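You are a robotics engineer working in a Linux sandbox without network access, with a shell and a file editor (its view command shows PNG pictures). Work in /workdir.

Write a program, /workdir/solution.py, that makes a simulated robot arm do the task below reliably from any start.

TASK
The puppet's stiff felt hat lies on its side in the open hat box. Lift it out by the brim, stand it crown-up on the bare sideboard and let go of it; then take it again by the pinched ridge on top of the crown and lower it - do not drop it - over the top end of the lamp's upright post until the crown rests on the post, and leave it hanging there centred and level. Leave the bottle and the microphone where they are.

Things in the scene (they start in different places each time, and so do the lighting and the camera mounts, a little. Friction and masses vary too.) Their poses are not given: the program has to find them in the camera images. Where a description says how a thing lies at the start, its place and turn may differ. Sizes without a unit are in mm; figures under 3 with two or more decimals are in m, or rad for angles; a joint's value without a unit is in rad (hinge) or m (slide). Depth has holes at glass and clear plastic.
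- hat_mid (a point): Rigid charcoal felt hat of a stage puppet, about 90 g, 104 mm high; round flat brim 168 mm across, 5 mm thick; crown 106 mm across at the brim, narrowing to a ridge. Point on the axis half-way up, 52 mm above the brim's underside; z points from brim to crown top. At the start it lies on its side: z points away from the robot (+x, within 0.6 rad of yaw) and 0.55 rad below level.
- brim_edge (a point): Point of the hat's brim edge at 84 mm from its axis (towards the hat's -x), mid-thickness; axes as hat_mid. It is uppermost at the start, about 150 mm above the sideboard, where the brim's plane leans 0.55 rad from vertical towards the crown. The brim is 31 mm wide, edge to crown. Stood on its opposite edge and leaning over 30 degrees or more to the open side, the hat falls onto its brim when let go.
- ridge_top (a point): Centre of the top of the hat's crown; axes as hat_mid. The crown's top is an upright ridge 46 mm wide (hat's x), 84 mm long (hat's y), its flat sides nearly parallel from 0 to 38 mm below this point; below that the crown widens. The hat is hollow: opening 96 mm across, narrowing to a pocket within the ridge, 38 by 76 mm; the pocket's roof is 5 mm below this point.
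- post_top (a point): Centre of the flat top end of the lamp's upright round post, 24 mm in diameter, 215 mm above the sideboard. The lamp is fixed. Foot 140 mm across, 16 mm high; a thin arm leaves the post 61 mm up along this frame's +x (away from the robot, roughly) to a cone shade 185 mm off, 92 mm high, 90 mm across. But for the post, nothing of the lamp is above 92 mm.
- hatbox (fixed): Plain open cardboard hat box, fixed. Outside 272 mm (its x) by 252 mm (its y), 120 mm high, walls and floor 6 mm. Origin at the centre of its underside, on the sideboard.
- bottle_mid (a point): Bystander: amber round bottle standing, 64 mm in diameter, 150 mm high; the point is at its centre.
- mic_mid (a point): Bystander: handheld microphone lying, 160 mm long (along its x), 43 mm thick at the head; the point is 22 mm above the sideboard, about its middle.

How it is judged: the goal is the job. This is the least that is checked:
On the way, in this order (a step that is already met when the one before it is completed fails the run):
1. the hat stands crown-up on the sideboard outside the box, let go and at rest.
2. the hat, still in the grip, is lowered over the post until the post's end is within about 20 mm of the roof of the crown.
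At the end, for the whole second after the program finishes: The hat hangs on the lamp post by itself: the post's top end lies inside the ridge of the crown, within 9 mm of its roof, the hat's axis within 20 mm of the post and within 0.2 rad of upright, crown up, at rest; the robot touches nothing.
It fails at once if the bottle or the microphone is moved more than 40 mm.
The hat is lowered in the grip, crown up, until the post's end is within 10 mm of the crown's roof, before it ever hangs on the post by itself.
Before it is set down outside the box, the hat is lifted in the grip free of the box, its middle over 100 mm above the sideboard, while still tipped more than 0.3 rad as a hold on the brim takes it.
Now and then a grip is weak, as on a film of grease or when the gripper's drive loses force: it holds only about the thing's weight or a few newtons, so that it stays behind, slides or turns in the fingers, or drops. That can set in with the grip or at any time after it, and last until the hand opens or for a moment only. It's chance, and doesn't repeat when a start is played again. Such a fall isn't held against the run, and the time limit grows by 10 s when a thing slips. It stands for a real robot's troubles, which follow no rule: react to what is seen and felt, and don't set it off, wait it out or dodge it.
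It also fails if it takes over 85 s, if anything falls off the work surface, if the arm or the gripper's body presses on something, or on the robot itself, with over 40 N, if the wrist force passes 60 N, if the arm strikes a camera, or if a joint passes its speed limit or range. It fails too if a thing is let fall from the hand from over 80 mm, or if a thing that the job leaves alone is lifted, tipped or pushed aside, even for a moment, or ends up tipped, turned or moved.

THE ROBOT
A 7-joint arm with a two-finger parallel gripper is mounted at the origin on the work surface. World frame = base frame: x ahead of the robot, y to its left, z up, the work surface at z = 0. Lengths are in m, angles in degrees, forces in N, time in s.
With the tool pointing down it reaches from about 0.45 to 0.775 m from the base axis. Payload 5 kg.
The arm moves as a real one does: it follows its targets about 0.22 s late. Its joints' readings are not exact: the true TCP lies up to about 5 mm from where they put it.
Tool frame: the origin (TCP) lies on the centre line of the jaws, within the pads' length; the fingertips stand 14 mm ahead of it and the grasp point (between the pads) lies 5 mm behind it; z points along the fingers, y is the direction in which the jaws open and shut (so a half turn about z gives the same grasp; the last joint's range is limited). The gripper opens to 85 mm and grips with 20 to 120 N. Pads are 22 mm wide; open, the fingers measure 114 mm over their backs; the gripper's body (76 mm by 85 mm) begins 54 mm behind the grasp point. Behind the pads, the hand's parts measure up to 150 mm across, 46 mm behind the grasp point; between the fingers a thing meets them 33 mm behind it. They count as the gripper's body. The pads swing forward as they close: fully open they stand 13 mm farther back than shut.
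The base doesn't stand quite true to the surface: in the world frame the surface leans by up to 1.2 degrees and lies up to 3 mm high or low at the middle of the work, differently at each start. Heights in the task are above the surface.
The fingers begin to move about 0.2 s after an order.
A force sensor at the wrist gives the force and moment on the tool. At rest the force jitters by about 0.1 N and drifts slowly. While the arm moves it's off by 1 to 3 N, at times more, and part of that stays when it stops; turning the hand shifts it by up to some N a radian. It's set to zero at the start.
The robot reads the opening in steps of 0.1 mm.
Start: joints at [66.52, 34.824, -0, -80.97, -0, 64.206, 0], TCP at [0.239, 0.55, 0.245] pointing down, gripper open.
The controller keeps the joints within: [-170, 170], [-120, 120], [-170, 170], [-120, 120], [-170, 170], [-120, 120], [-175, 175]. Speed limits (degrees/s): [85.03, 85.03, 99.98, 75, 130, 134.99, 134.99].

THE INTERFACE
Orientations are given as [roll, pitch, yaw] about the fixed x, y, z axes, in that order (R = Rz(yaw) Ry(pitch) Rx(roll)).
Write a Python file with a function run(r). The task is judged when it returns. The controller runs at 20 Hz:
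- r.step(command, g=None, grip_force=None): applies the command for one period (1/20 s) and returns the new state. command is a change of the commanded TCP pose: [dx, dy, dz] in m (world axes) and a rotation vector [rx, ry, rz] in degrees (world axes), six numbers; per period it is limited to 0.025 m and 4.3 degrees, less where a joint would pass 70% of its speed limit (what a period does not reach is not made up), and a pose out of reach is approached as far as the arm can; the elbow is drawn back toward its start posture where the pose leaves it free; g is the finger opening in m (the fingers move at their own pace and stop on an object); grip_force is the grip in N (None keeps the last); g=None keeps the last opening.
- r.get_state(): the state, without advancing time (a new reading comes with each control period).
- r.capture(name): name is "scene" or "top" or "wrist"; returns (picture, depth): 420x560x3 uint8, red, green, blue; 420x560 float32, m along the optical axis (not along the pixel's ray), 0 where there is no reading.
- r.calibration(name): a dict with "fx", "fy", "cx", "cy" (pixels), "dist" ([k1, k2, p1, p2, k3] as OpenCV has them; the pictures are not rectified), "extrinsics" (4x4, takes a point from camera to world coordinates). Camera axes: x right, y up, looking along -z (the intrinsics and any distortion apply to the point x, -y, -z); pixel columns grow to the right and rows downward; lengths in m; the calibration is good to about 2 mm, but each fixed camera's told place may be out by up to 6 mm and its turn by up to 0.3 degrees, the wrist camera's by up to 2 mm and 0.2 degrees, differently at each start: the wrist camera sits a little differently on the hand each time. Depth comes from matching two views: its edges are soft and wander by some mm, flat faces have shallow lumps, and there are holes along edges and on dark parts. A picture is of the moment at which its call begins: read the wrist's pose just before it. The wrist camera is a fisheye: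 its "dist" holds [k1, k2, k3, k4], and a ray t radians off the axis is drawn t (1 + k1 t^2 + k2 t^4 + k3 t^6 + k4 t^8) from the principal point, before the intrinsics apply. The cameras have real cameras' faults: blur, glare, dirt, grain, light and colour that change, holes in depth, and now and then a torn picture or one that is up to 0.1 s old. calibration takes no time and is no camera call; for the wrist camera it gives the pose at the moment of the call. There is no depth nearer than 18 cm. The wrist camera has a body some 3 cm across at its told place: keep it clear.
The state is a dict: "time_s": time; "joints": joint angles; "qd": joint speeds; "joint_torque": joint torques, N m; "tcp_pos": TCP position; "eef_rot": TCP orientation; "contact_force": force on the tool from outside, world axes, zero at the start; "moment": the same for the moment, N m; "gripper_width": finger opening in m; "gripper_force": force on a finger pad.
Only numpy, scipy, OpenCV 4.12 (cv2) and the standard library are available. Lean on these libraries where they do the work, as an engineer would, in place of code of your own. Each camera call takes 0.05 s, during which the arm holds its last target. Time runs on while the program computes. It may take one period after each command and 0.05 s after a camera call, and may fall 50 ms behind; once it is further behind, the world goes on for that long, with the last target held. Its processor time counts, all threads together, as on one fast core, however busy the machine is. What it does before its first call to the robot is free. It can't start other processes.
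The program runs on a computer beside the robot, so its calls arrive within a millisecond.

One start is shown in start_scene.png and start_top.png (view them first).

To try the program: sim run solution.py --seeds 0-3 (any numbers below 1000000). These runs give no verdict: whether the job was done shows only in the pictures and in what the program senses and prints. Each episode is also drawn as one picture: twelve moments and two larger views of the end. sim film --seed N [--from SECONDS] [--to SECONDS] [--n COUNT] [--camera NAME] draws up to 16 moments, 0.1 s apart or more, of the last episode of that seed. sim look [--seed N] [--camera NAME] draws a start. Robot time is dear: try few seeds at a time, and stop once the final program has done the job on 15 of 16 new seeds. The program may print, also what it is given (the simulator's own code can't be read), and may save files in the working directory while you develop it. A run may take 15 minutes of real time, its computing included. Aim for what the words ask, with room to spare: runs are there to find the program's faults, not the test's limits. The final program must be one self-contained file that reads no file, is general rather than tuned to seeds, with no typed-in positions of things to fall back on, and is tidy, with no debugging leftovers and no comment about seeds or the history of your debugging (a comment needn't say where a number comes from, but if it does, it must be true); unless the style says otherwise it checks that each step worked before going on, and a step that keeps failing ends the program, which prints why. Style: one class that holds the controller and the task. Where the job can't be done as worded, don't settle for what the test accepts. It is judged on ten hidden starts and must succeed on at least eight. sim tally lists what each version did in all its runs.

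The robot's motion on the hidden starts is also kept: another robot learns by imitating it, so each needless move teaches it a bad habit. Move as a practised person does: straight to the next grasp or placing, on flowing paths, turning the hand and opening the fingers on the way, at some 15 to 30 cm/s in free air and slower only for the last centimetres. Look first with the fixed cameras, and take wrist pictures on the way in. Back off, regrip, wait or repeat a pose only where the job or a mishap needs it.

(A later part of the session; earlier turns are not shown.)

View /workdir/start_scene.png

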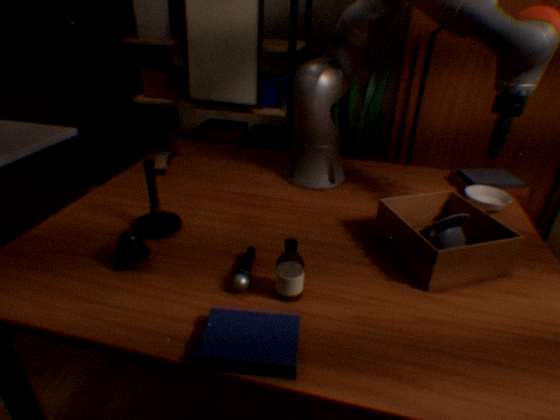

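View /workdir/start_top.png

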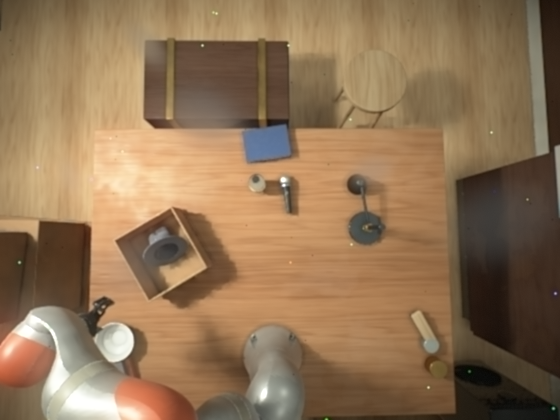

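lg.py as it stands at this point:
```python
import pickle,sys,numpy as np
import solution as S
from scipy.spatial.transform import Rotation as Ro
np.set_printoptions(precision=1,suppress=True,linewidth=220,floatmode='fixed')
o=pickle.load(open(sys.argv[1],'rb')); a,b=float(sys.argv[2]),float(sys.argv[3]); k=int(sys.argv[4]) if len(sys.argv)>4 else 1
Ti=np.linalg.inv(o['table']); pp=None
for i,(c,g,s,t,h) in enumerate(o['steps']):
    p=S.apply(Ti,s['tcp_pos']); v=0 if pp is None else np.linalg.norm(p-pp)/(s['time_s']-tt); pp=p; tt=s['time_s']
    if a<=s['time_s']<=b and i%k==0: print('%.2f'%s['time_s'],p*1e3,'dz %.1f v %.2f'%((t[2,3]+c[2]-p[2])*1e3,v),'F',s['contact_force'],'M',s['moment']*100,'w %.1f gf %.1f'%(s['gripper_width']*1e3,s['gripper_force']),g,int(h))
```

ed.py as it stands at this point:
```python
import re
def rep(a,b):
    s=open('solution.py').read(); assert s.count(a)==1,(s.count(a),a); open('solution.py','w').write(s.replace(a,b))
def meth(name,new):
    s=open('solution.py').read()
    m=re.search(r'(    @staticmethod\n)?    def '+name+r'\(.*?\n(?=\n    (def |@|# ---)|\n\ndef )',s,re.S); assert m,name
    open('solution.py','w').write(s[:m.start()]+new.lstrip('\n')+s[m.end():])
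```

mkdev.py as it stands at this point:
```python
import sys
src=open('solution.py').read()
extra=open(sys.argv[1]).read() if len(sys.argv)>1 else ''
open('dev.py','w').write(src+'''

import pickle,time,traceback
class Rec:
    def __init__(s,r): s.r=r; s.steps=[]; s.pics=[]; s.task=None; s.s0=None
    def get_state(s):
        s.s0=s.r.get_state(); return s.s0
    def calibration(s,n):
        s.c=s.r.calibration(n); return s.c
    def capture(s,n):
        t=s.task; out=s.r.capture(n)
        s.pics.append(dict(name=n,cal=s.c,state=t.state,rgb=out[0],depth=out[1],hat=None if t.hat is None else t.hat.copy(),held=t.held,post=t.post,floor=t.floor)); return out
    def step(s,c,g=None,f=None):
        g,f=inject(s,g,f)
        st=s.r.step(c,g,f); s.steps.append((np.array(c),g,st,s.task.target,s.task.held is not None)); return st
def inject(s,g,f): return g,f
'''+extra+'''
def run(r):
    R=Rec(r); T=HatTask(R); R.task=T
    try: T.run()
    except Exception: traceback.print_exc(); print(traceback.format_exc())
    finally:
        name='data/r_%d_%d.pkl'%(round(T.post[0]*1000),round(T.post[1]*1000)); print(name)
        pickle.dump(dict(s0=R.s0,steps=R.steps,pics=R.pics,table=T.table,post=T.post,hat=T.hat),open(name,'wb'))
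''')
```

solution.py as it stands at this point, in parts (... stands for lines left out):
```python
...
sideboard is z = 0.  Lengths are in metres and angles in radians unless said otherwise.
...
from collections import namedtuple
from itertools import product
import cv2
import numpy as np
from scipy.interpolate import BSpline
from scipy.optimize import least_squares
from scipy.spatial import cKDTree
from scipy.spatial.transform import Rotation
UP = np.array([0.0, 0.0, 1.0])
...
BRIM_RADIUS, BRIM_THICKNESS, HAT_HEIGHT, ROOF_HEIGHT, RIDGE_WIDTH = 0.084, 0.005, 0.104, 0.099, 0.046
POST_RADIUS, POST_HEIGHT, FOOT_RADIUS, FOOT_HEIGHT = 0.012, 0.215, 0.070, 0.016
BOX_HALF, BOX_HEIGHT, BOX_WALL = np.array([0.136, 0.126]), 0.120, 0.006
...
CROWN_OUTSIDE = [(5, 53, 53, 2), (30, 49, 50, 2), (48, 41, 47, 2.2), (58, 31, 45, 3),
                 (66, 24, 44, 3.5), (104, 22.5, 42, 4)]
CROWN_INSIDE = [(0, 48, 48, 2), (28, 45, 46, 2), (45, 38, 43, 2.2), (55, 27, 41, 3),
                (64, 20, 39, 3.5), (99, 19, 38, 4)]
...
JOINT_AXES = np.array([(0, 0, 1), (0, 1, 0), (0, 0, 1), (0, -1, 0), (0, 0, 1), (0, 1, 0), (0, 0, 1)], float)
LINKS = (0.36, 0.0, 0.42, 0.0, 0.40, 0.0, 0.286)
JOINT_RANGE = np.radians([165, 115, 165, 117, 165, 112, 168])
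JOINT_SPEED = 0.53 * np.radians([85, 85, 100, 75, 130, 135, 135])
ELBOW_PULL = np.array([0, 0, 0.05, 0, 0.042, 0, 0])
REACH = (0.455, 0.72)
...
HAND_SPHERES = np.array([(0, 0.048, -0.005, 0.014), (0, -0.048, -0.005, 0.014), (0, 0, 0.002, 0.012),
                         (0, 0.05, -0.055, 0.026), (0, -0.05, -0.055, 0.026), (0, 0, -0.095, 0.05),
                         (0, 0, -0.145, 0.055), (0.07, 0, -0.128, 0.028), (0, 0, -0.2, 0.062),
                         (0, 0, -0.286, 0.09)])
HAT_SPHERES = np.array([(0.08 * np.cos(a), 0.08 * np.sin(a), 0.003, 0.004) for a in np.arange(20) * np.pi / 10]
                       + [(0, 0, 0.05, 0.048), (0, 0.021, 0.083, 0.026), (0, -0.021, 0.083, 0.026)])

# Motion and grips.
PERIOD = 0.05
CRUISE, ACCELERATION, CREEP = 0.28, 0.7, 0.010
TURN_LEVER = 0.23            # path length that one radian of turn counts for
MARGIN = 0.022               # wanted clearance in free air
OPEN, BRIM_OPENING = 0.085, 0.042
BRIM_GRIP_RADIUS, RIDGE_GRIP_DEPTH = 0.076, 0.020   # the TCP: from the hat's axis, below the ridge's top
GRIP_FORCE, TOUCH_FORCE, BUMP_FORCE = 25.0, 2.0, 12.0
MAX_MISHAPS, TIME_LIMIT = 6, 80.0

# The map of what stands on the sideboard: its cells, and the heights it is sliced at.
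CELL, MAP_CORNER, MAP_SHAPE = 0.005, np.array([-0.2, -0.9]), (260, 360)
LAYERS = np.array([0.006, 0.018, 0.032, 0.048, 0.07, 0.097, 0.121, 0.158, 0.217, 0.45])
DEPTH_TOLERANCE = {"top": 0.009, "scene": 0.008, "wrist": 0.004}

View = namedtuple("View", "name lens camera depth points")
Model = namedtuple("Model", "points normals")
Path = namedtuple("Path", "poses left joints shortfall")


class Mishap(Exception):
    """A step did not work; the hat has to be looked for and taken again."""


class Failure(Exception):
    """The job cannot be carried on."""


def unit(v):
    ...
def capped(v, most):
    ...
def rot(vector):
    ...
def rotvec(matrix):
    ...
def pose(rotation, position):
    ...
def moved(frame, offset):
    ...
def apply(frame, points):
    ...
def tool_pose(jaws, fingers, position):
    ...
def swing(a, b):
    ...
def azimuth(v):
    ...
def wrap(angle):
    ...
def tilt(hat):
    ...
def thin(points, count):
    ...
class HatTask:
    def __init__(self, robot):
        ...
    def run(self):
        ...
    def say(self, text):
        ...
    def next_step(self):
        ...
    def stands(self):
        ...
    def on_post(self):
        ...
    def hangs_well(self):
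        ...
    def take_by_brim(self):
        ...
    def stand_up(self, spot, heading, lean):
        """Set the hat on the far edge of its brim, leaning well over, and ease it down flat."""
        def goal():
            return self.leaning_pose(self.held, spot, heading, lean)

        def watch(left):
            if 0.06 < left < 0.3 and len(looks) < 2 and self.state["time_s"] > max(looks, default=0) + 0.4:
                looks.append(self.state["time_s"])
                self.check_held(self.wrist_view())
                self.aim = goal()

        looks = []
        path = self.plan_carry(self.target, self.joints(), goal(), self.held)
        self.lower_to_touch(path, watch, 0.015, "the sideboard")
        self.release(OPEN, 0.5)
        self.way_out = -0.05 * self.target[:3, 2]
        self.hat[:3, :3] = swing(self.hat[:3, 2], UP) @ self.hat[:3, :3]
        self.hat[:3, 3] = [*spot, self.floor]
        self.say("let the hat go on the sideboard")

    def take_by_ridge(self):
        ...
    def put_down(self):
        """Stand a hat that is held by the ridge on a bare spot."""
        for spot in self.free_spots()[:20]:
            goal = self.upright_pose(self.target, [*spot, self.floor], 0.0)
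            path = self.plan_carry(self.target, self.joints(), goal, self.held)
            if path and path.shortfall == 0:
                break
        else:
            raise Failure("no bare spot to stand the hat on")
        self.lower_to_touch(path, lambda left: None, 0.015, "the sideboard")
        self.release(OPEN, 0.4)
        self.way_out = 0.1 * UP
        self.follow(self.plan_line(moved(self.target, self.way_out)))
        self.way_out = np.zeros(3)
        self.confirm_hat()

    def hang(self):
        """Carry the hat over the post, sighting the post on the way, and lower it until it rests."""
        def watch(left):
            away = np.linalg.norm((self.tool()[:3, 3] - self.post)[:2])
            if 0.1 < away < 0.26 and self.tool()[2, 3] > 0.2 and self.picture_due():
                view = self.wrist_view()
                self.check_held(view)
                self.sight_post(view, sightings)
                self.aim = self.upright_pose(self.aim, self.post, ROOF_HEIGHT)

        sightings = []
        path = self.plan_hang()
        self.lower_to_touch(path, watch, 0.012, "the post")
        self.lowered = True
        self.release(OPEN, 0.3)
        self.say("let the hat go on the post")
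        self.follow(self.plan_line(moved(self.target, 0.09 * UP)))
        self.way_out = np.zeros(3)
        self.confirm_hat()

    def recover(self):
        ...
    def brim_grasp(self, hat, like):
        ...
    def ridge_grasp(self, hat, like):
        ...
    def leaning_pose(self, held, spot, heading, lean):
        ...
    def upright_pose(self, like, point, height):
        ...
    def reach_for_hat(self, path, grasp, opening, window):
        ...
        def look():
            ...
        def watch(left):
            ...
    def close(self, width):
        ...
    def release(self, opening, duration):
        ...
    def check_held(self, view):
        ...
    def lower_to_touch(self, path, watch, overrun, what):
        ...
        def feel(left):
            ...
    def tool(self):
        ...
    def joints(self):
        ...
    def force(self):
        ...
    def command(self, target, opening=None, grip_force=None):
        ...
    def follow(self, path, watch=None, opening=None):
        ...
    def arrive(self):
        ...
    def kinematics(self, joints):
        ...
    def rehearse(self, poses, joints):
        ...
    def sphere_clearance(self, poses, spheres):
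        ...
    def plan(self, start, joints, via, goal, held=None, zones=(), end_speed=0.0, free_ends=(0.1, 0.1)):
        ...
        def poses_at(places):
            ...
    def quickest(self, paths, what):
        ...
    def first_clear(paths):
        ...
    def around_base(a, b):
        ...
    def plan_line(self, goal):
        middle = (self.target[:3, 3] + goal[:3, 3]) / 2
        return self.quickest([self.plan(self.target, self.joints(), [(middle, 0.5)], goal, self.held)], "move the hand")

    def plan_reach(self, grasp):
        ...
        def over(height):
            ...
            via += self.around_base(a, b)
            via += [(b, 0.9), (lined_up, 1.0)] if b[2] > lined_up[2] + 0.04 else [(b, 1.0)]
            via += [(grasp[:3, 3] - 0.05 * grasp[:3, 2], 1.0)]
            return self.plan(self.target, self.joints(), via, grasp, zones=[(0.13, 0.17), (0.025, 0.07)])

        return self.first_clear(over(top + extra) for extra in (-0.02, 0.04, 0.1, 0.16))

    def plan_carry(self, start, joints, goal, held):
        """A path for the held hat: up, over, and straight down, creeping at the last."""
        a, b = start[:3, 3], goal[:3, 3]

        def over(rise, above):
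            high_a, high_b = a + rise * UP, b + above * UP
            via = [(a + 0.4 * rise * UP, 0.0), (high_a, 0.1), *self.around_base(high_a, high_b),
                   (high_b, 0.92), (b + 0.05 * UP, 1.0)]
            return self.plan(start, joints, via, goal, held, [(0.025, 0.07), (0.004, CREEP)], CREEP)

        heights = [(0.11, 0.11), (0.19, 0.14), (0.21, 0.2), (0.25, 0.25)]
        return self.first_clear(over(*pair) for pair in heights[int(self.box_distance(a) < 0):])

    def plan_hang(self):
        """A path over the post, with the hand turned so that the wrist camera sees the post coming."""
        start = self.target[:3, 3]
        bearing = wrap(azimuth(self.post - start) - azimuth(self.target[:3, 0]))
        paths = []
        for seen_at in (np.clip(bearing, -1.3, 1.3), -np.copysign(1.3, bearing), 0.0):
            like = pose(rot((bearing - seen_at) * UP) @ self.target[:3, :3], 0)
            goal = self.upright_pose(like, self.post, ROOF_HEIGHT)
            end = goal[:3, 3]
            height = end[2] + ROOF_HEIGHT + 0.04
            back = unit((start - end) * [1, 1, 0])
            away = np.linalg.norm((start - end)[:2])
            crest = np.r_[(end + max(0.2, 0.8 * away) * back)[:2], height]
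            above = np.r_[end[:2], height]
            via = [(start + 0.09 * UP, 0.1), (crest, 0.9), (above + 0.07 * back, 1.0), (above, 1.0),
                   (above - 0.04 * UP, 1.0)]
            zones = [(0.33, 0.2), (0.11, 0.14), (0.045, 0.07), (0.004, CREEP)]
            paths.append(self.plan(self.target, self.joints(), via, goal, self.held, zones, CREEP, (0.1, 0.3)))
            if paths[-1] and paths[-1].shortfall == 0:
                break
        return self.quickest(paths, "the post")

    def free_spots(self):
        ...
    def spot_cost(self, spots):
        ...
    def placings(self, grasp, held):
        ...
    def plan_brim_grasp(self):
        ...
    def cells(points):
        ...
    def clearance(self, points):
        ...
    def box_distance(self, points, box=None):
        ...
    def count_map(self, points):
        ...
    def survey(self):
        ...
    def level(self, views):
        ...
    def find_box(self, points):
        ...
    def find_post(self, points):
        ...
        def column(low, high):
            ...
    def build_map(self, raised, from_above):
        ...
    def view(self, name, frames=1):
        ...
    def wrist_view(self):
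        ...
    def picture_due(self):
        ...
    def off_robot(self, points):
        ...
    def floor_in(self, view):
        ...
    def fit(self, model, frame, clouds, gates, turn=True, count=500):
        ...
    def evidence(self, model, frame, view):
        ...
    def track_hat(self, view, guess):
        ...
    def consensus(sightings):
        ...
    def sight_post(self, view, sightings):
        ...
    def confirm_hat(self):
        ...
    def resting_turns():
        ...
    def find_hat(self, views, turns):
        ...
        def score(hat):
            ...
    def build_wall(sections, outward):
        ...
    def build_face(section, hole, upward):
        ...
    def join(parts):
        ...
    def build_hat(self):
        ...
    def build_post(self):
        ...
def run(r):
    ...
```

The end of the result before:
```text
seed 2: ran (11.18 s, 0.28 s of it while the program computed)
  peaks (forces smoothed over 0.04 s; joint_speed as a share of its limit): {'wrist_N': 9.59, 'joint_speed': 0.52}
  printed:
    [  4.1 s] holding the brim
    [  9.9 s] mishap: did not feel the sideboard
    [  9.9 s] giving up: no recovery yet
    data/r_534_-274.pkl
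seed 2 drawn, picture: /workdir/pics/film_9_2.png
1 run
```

```bash
cd /workdir; export OMP_NUM_THREADS=1 OPENBLAS_NUM_THREADS=1; python3 lg.py data/r_534_-274.pkl 3.7 4.5;  python3 lg.py data/r_534_-274.pkl 4.5 11 3; python3 trk.py data/r_534_-274.pkl
```

View /workdir/pics/film_9_2.png

```text
3.73 [506.8 281.8 142.9] dz -1.0 v 0.01 F [-0.1 -0.3 -0.2] M [-15.4 -56.2  -1.3] w 42.0 gf 0.0 None 0
3.78 [506.6 281.9 142.6] dz -0.6 v 0.01 F [-0.3  0.0 -0.1] M [-14.6 -55.7  -0.9] w 42.0 gf 0.0 None 0
3.83 [506.5 281.9 142.3] dz -0.4 v 0.01 F [-0.2 -0.0 -0.0] M [-15.2 -56.7  -0.5] w 36.1 gf 0.0 None 0
3.88 [506.4 281.9 142.2] dz -0.2 v 0.00 F [-0.1 -0.0  0.1] M [-15.2 -56.0  -0.8] w 28.7 gf 0.0 None 0
3.93 [506.4 281.9 142.1] dz 0.5 v 0.00 F [ 0.0 -0.1  0.0] M [-15.2 -56.6  -0.9] w 21.2 gf 0.0 None 0
3.98 [506.3 281.9 142.1] dz 1.3 v 0.00 F [-0.0 -0.0 -0.0] M [-15.1 -56.4  -0.7] w 13.7 gf 0.0 None 0
4.03 [506.2 281.9 142.3] dz 1.8 v 0.00 F [-5.0 -0.0 15.2] M [ 38.6 203.7   5.7] w 6.3 gf 6.2 None 0
4.08 [506.1 282.1 142.9] dz 1.9 v 0.01 F [-2.1  0.1  5.8] M [ 7.0 55.3  1.1] w 4.1 gf 24.5 None 0
4.13 [506.1 282.0 143.2] dz 2.3 v 0.01 F [-1.6  0.1  2.1] M [-4.1  2.3  0.2] w 4.1 gf 24.4 None 0
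4.18 [506.3 282.0 143.5] dz 2.8 v 0.01 F [-0.0 -0.2 -0.8] M [-18.3 -68.7  -1.6] w 4.1 gf 24.5 None 1
4.23 [506.3 281.9 144.1] dz 4.8 v 0.01 F [-0.1 -0.1 -0.8] M [-18.1 -67.4  -1.0] w 4.1 gf 24.5 None 1
4.28 [506.3 281.9 144.9] dz 8.3 v 0.02 F [ 0.5  0.1 -1.2] M [-17.7 -68.3  -1.0] w 4.1 gf 24.5 None 1
4.33 [506.3 281.9 146.1] dz 13.0 v 0.03 F [ 0.7 -0.1 -1.9] M [-17.9 -68.7  -0.9] w 4.1 gf 24.5 None 1
4.38 [506.2 281.9 148.2] dz 18.6 v 0.04 F [ 0.1 -0.1 -2.0] M [-18.3 -69.5  -1.4] w 4.1 gf 24.5 None 1
4.43 [506.2 281.9 151.5] dz 24.8 v 0.07 F [-0.0  0.0 -2.3] M [-18.0 -69.7  -1.2] w 4.1 gf 24.5 None 1
4.48 [506.2 281.9 156.1] dz 31.3 v 0.09 F [-0.4  0.3 -2.1] M [-18.4 -69.9  -1.2] w 4.1 gf 24.5 None 1
4.58 [506.4 282.0 169.9] dz 44.1 v 0.15 F [-0.0  0.0 -2.6] M [-18.9 -70.8  -0.7] w 4.1 gf 24.5 None 1
4.73 [506.7 282.1 201.4] dz 53.5 v 0.23 F [ 1.1 -0.3 -0.8] M [-18.5 -67.7  -1.0] w 4.1 gf 24.5 None 1
4.88 [507.0 282.2 239.7] dz 54.9 v 0.26 F [ 1.1 -0.6 -0.8] M [-18.3 -63.7  -1.2] w 4.1 gf 24.5 None 1
5.03 [507.0 281.5 278.3] dz 42.1 v 0.25 F [-0.0  0.8 -1.5] M [-13.7 -57.6  -3.5] w 4.1 gf 24.5 None 1
5.18 [505.4 273.5 308.0] dz 22.6 v 0.18 F [ 0.4  0.1 -0.6] M [-15.0 -47.3  -2.1] w 4.1 gf 24.5 None 1
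5.33 [502.3 257.9 324.3] dz 10.5 v 0.14 F [ 0.2  0.2 -0.9] M [-16.3 -37.0  -1.3] w 4.1 gf 24.5 None 1
5.48 [498.5 238.0 331.8] dz 3.8 v 0.15 F [-0.4  0.5 -0.7] M [-14.6 -25.9  -1.2] w 4.1 gf 24.5 None 1
5.63 [494.3 215.0 334.4] dz -0.4 v 0.16 F [-0.3  0.0 -0.6] M [-10.4 -12.8  -0.1] w 4.1 gf 24.5 None 1
5.78 [489.6 190.2 333.9] dz -3.1 v 0.17 F [-0.2 -0.1 -0.1] M [-3.4 -1.7 -0.1] w 4.1 gf 24.5 None 1
5.93 [484.8 164.6 331.3] dz -5.0 v 0.18 F [-0.7 -1.6 -1.4] M [6.8 8.3 0.1] w 4.1 gf 24.5 None 1
6.08 [479.9 138.8 327.2] dz -6.5 v 0.18 F [-1.1 -0.4 -0.5] M [17.4 16.4  0.7] w 4.1 gf 24.5 None 1
6.23 [475.0 113.2 321.9] dz -8.2 v 0.18 F [-0.3 -0.5 -0.7] M [30.4 22.2  0.2] w 4.1 gf 24.5 None 1
6.38 [470.2  87.9 315.3] dz -10.4 v 0.18 F [-0.7  0.0 -1.3] M [43.7 24.7 -0.1] w 4.1 gf 24.5 None 1
6.58 [465.0  58.8 305.8] dz -11.4 v 0.14 F [ 0.1 -0.2 -0.7] M [60.7 25.3  0.4] w 4.1 gf 24.5 None 1
6.73 [461.8  36.6 296.7] dz -17.6 v 0.17 F [ 0.7  0.2 -0.8] M [70.3 23.4 -0.2] w 4.1 gf 24.5 None 1
6.93 [457.5   6.7 277.4] dz -21.8 v 0.18 F [ 0.1 -0.6 -1.5] M [87.7 17.9 -1.1] w 4.1 gf 24.5 None 1
7.08 [455.2  -8.6 260.2] dz -40.3 v 0.17 F [-0.4 -0.3  0.9] M [88.1 11.8 -0.5] w 4.1 gf 24.6 None 1
7.23 [454.0 -17.7 231.1] dz -48.6 v 0.22 F [-0.4 -0.6  0.1] M [96.9  6.5 -0.4] w 4.1 gf 24.6 None 1
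7.38 [453.7 -20.8 196.8] dz -43.1 v 0.23 F [-0.6 -0.1 -1.4] M [106.5   4.5   0.1] w 4.1 gf 24.6 None 1
7.53 [453.4 -21.8 166.3] dz -32.5 v 0.19 F [ 0.2 -0.4 -1.3] M [111.0   2.5   0.8] w 4.1 gf 24.6 None 1
7.68 [453.1 -22.3 143.3] dz -21.2 v 0.13 F [-0.1 -0.8 -1.4] M [112.6   0.8   0.3] w 4.1 gf 24.6 None 1
7.83 [452.9 -22.5 127.9] dz -16.2 v 0.09 F [-0.4 -1.1 -1.1] M [110.4   1.2   0.3] w 4.1 gf 24.6 None 1
7.98 [452.8 -22.5 116.3] dz -10.6 v 0.07 F [-0.4 -0.0 -0.8] M [110.3   1.2   0.1] w 4.1 gf 24.6 None 1
8.13 [452.7 -22.6 108.9] dz -4.6 v 0.04 F [-0.4 -0.0 -0.8] M [110.6  -0.1   0.4] w 4.1 gf 24.6 None 1
8.28 [452.7 -22.6 105.5] dz -2.7 v 0.02 F [-0.4 -0.1 -0.8] M [108.8   0.6   0.4] w 4.1 gf 24.6 None 1
8.43 [452.7 -22.6 103.5] dz -2.2 v 0.01 F [-0.0 -0.2 -0.8] M [109.0   1.1   0.1] w 4.1 gf 24.6 None 1
8.58 [452.7 -22.6 101.9] dz -2.1 v 0.01 F [-0.2 -0.3 -1.1] M [109.1   0.8   0.8] w 4.1 gf 24.6 None 1
8.73 [452.7 -22.6 100.3] dz -2.0 v 0.01 F [-0.0 -0.3 -1.1] M [106.4   0.6  -0.1] w 4.1 gf 24.6 None 1
8.88 [452.7 -22.6  98.9] dz -2.1 v 0.01 F [-0.1  0.1  0.5] M [82.1  0.7 -0.2] w 4.1 gf 24.7 None 1
9.03 [452.7 -22.7  97.4] dz -2.1 v 0.01 F [-0.4  0.7  1.5] M [57.4  0.8  0.1] w 4.1 gf 24.9 None 1
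9.18 [452.7 -22.7  96.0] dz -2.2 v 0.01 F [-0.1  0.8  2.4] M [36.7 -0.0 -0.2] w 4.1 gf 25.4 None 1
9.33 [452.7 -22.7  94.5] dz -2.2 v 0.01 F [-0.3  1.1  3.3] M [21.5  0.9 -0.5] w 4.1 gf 26.4 None 1
9.48 [452.7 -22.7  93.0] dz -2.2 v 0.01 F [-0.5  1.4  4.0] M [ 9.8 -0.0 -0.1] w 4.1 gf 28.0 None 1
9.63 [452.7 -22.7  91.5] dz -2.2 v 0.01 F [-0.4  1.3  4.5] M [-2.0 -0.1  0.0] w 4.1 gf 29.9 None 1
9.78 [452.7 -22.7  90.0] dz -2.3 v 0.01 F [-0.5  1.6  4.9] M [-11.1   0.1  -0.9] w 4.1 gf 32.0 None 1
survey hat [459.5 296.5  77.9] [ 49.1 -11.6 -27.1] post [ 534.0 -274.3  215.0]
2.13 free ok  [465.7 291.5  78.2] [ 47.8 -10.9 -29.6] yaw 169.0 ev 352 17 floor -2.6 20ms
2.33 free ok  [465.8 291.5  78.5] [ 47.6 -10.9 -29.9] yaw 168.9 ev 272 16 floor -2.9 17ms
6.38 held ok  [ 0.8 -2.3 74.4] [-1.4 57.3  1.7] yaw -110.4 ev 143 12 floor 1.2 18ms
6.83 held ok  [ 0.7 -2.7 73.8] [-1.3 57.2  2.1] yaw -107.1 ev 143 11 floor 0.7 15ms
```

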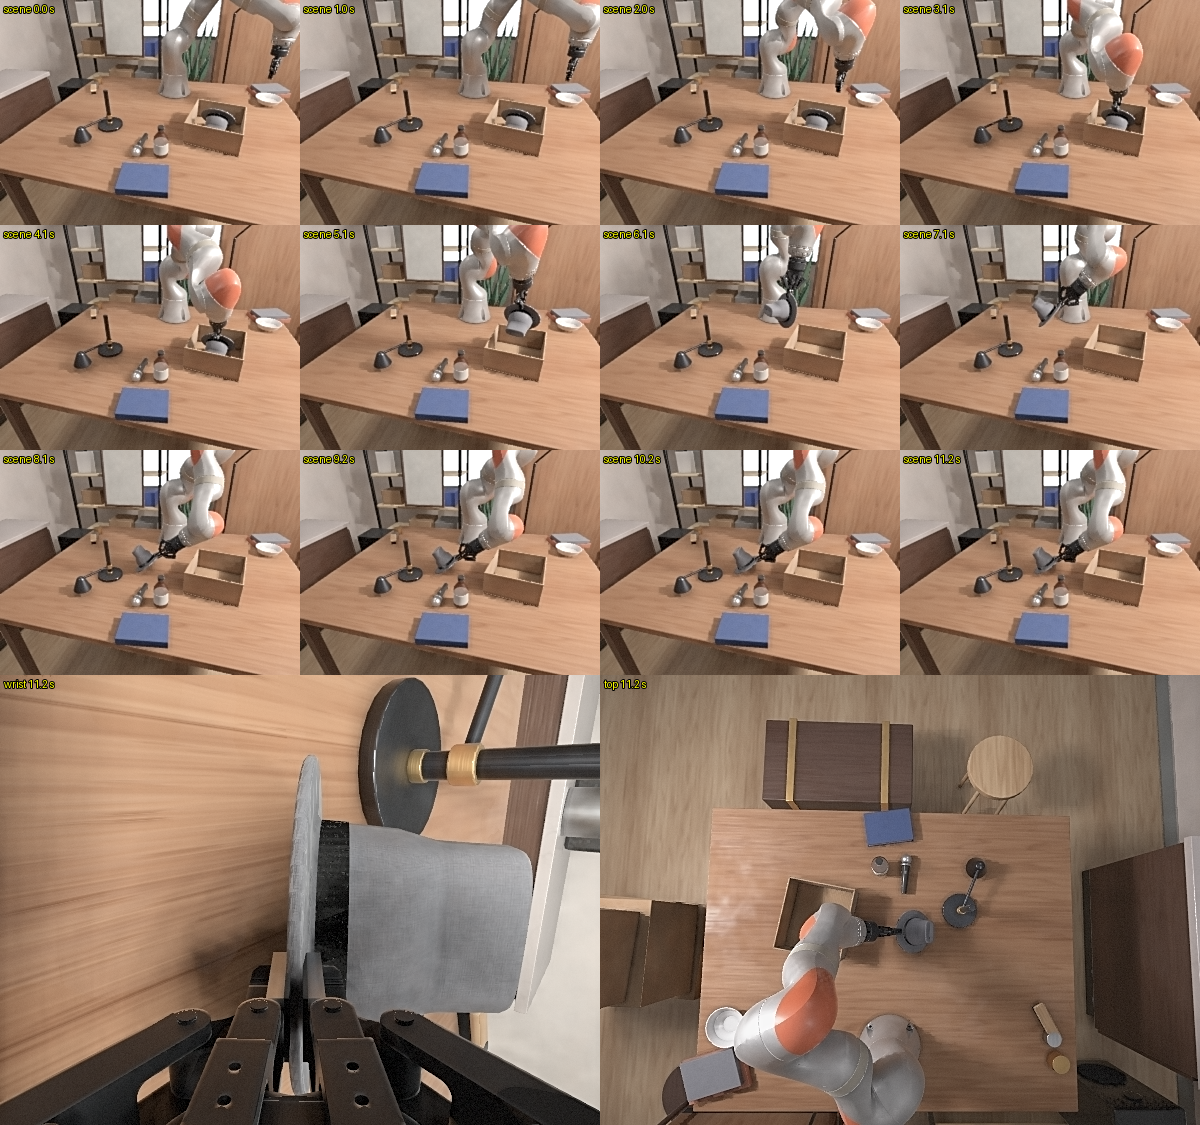

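```bash
cd /workdir; cat > e3.py <<'E'
from ed import *
meth('lower_to_touch','''
    def lower_to_touch(self, path, watch, touch):
        """Follow the path, and creep on below its end, until the hat is felt to touch.

        Returns the push that was felt and how far above the path's end it came.
        """
        def feel(left):
            watch(left)
            forces.append(self.force())
            push = forces[-1] - np.median(forces[-40:], axis=0)
            return push[2] > touch.force * (1 if left < 0.012 else 2.5) and left < 0.11

        forces = []
        if not self.follow(path, feel):
            for _ in range(round(touch.overrun / touch.speed / PERIOD)):
                self.command(moved(self.target, -touch.speed * PERIOD * UP))
                if feel(0.0):
                    break
            else:
                raise Mishap("the hat was lowered but met nothing")
        height = self.tool()[2, 3]
        self.command(moved(self.target, (height - self.target[2, 3] + 0.001) * UP))
        return forces[-1] - np.median(forces[-40:], axis=0), height - self.aim[2, 3]
''')
rep("CRUISE, ACCELERATION, CREEP = 0.28, 0.7, 0.010","CRUISE, ACCELERATION = 0.28, 0.7")
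rep("GRIP_FORCE, TOUCH_FORCE, BUMP_FORCE = 25.0, 2.0, 12.0","GRIP_FORCE, BUMP_FORCE = 25.0, 12.0")
rep('''Path = namedtuple("Path", "poses left joints shortfall")
''','''Path = namedtuple("Path", "poses left joints shortfall")
Touch = namedtuple("Touch", "speed force overrun")
# Held by the brim the hat gives when it touches down; held by the ridge it does not.
SOFT_TOUCH, HARD_TOUCH = Touch(0.03, 1.6, 0.02), Touch(0.012, 2.5, 0.012)
''')
rep('self.lower_to_touch(path, watch, 0.015, "the sideboard")','self.lower_to_touch(path, watch, SOFT_TOUCH)')
rep('self.lower_to_touch(path, lambda left: None, 0.015, "the sideboard")','self.lower_to_touch(path, lambda left: None, HARD_TOUCH)')
rep('self.lower_to_touch(path, watch, 0.012, "the post")','print(self.lower_to_touch(path, watch, HARD_TOUCH))')
rep("def plan_carry(self, start, joints, goal, held):","def plan_carry(self, start, joints, goal, held, touch=SOFT_TOUCH):")
rep("[(0.025, 0.07), (0.004, CREEP)], CREEP)","[(0.02, 0.08), (0.004, touch.speed)], touch.speed)")
rep("goal, self.held)\n            if path","goal, self.held, HARD_TOUCH)\n            if path")
rep("(0.004, CREEP)]","(0.003, HARD_TOUCH.speed)]")
rep("zones, CREEP, (0.1, 0.3)","zones, HARD_TOUCH.speed, (0.1, 0.3)")
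rep("heights = [(0.11, 0.11), (0.19, 0.14), (0.21, 0.2), (0.25, 0.25)]","heights = [(0.11, 0.11), (0.19, 0.12), (0.19, 0.17), (0.22, 0.21), (0.26, 0.26)]")
E
python3 e3.py; python3 mkdev.py; sim run dev.py --seeds 2-2
```

```text
seed 2: ran (18.88 s, 0.28 s of it while the program computed)
  peaks (forces smoothed over 0.04 s; joint_speed as a share of its limit): {'wrist_N': 29.74, 'joint_speed': 0.52}
  printed:
    [  4.1 s] holding the brim
    [  8.8 s] let the hat go on the sideboard
    [ 12.0 s] holding the ridge
    (array([-3.74365739,  2.05106834, 18.49967406]), np.float64(-0.0002055626633453711))
    [ 16.5 s] let the hat go on the post
    [ 17.5 s] done: the hat hangs on the post
    data/r_539_-281.pkl
seed 2 drawn, picture: /workdir/pics/film_10_2.png
1 run
```

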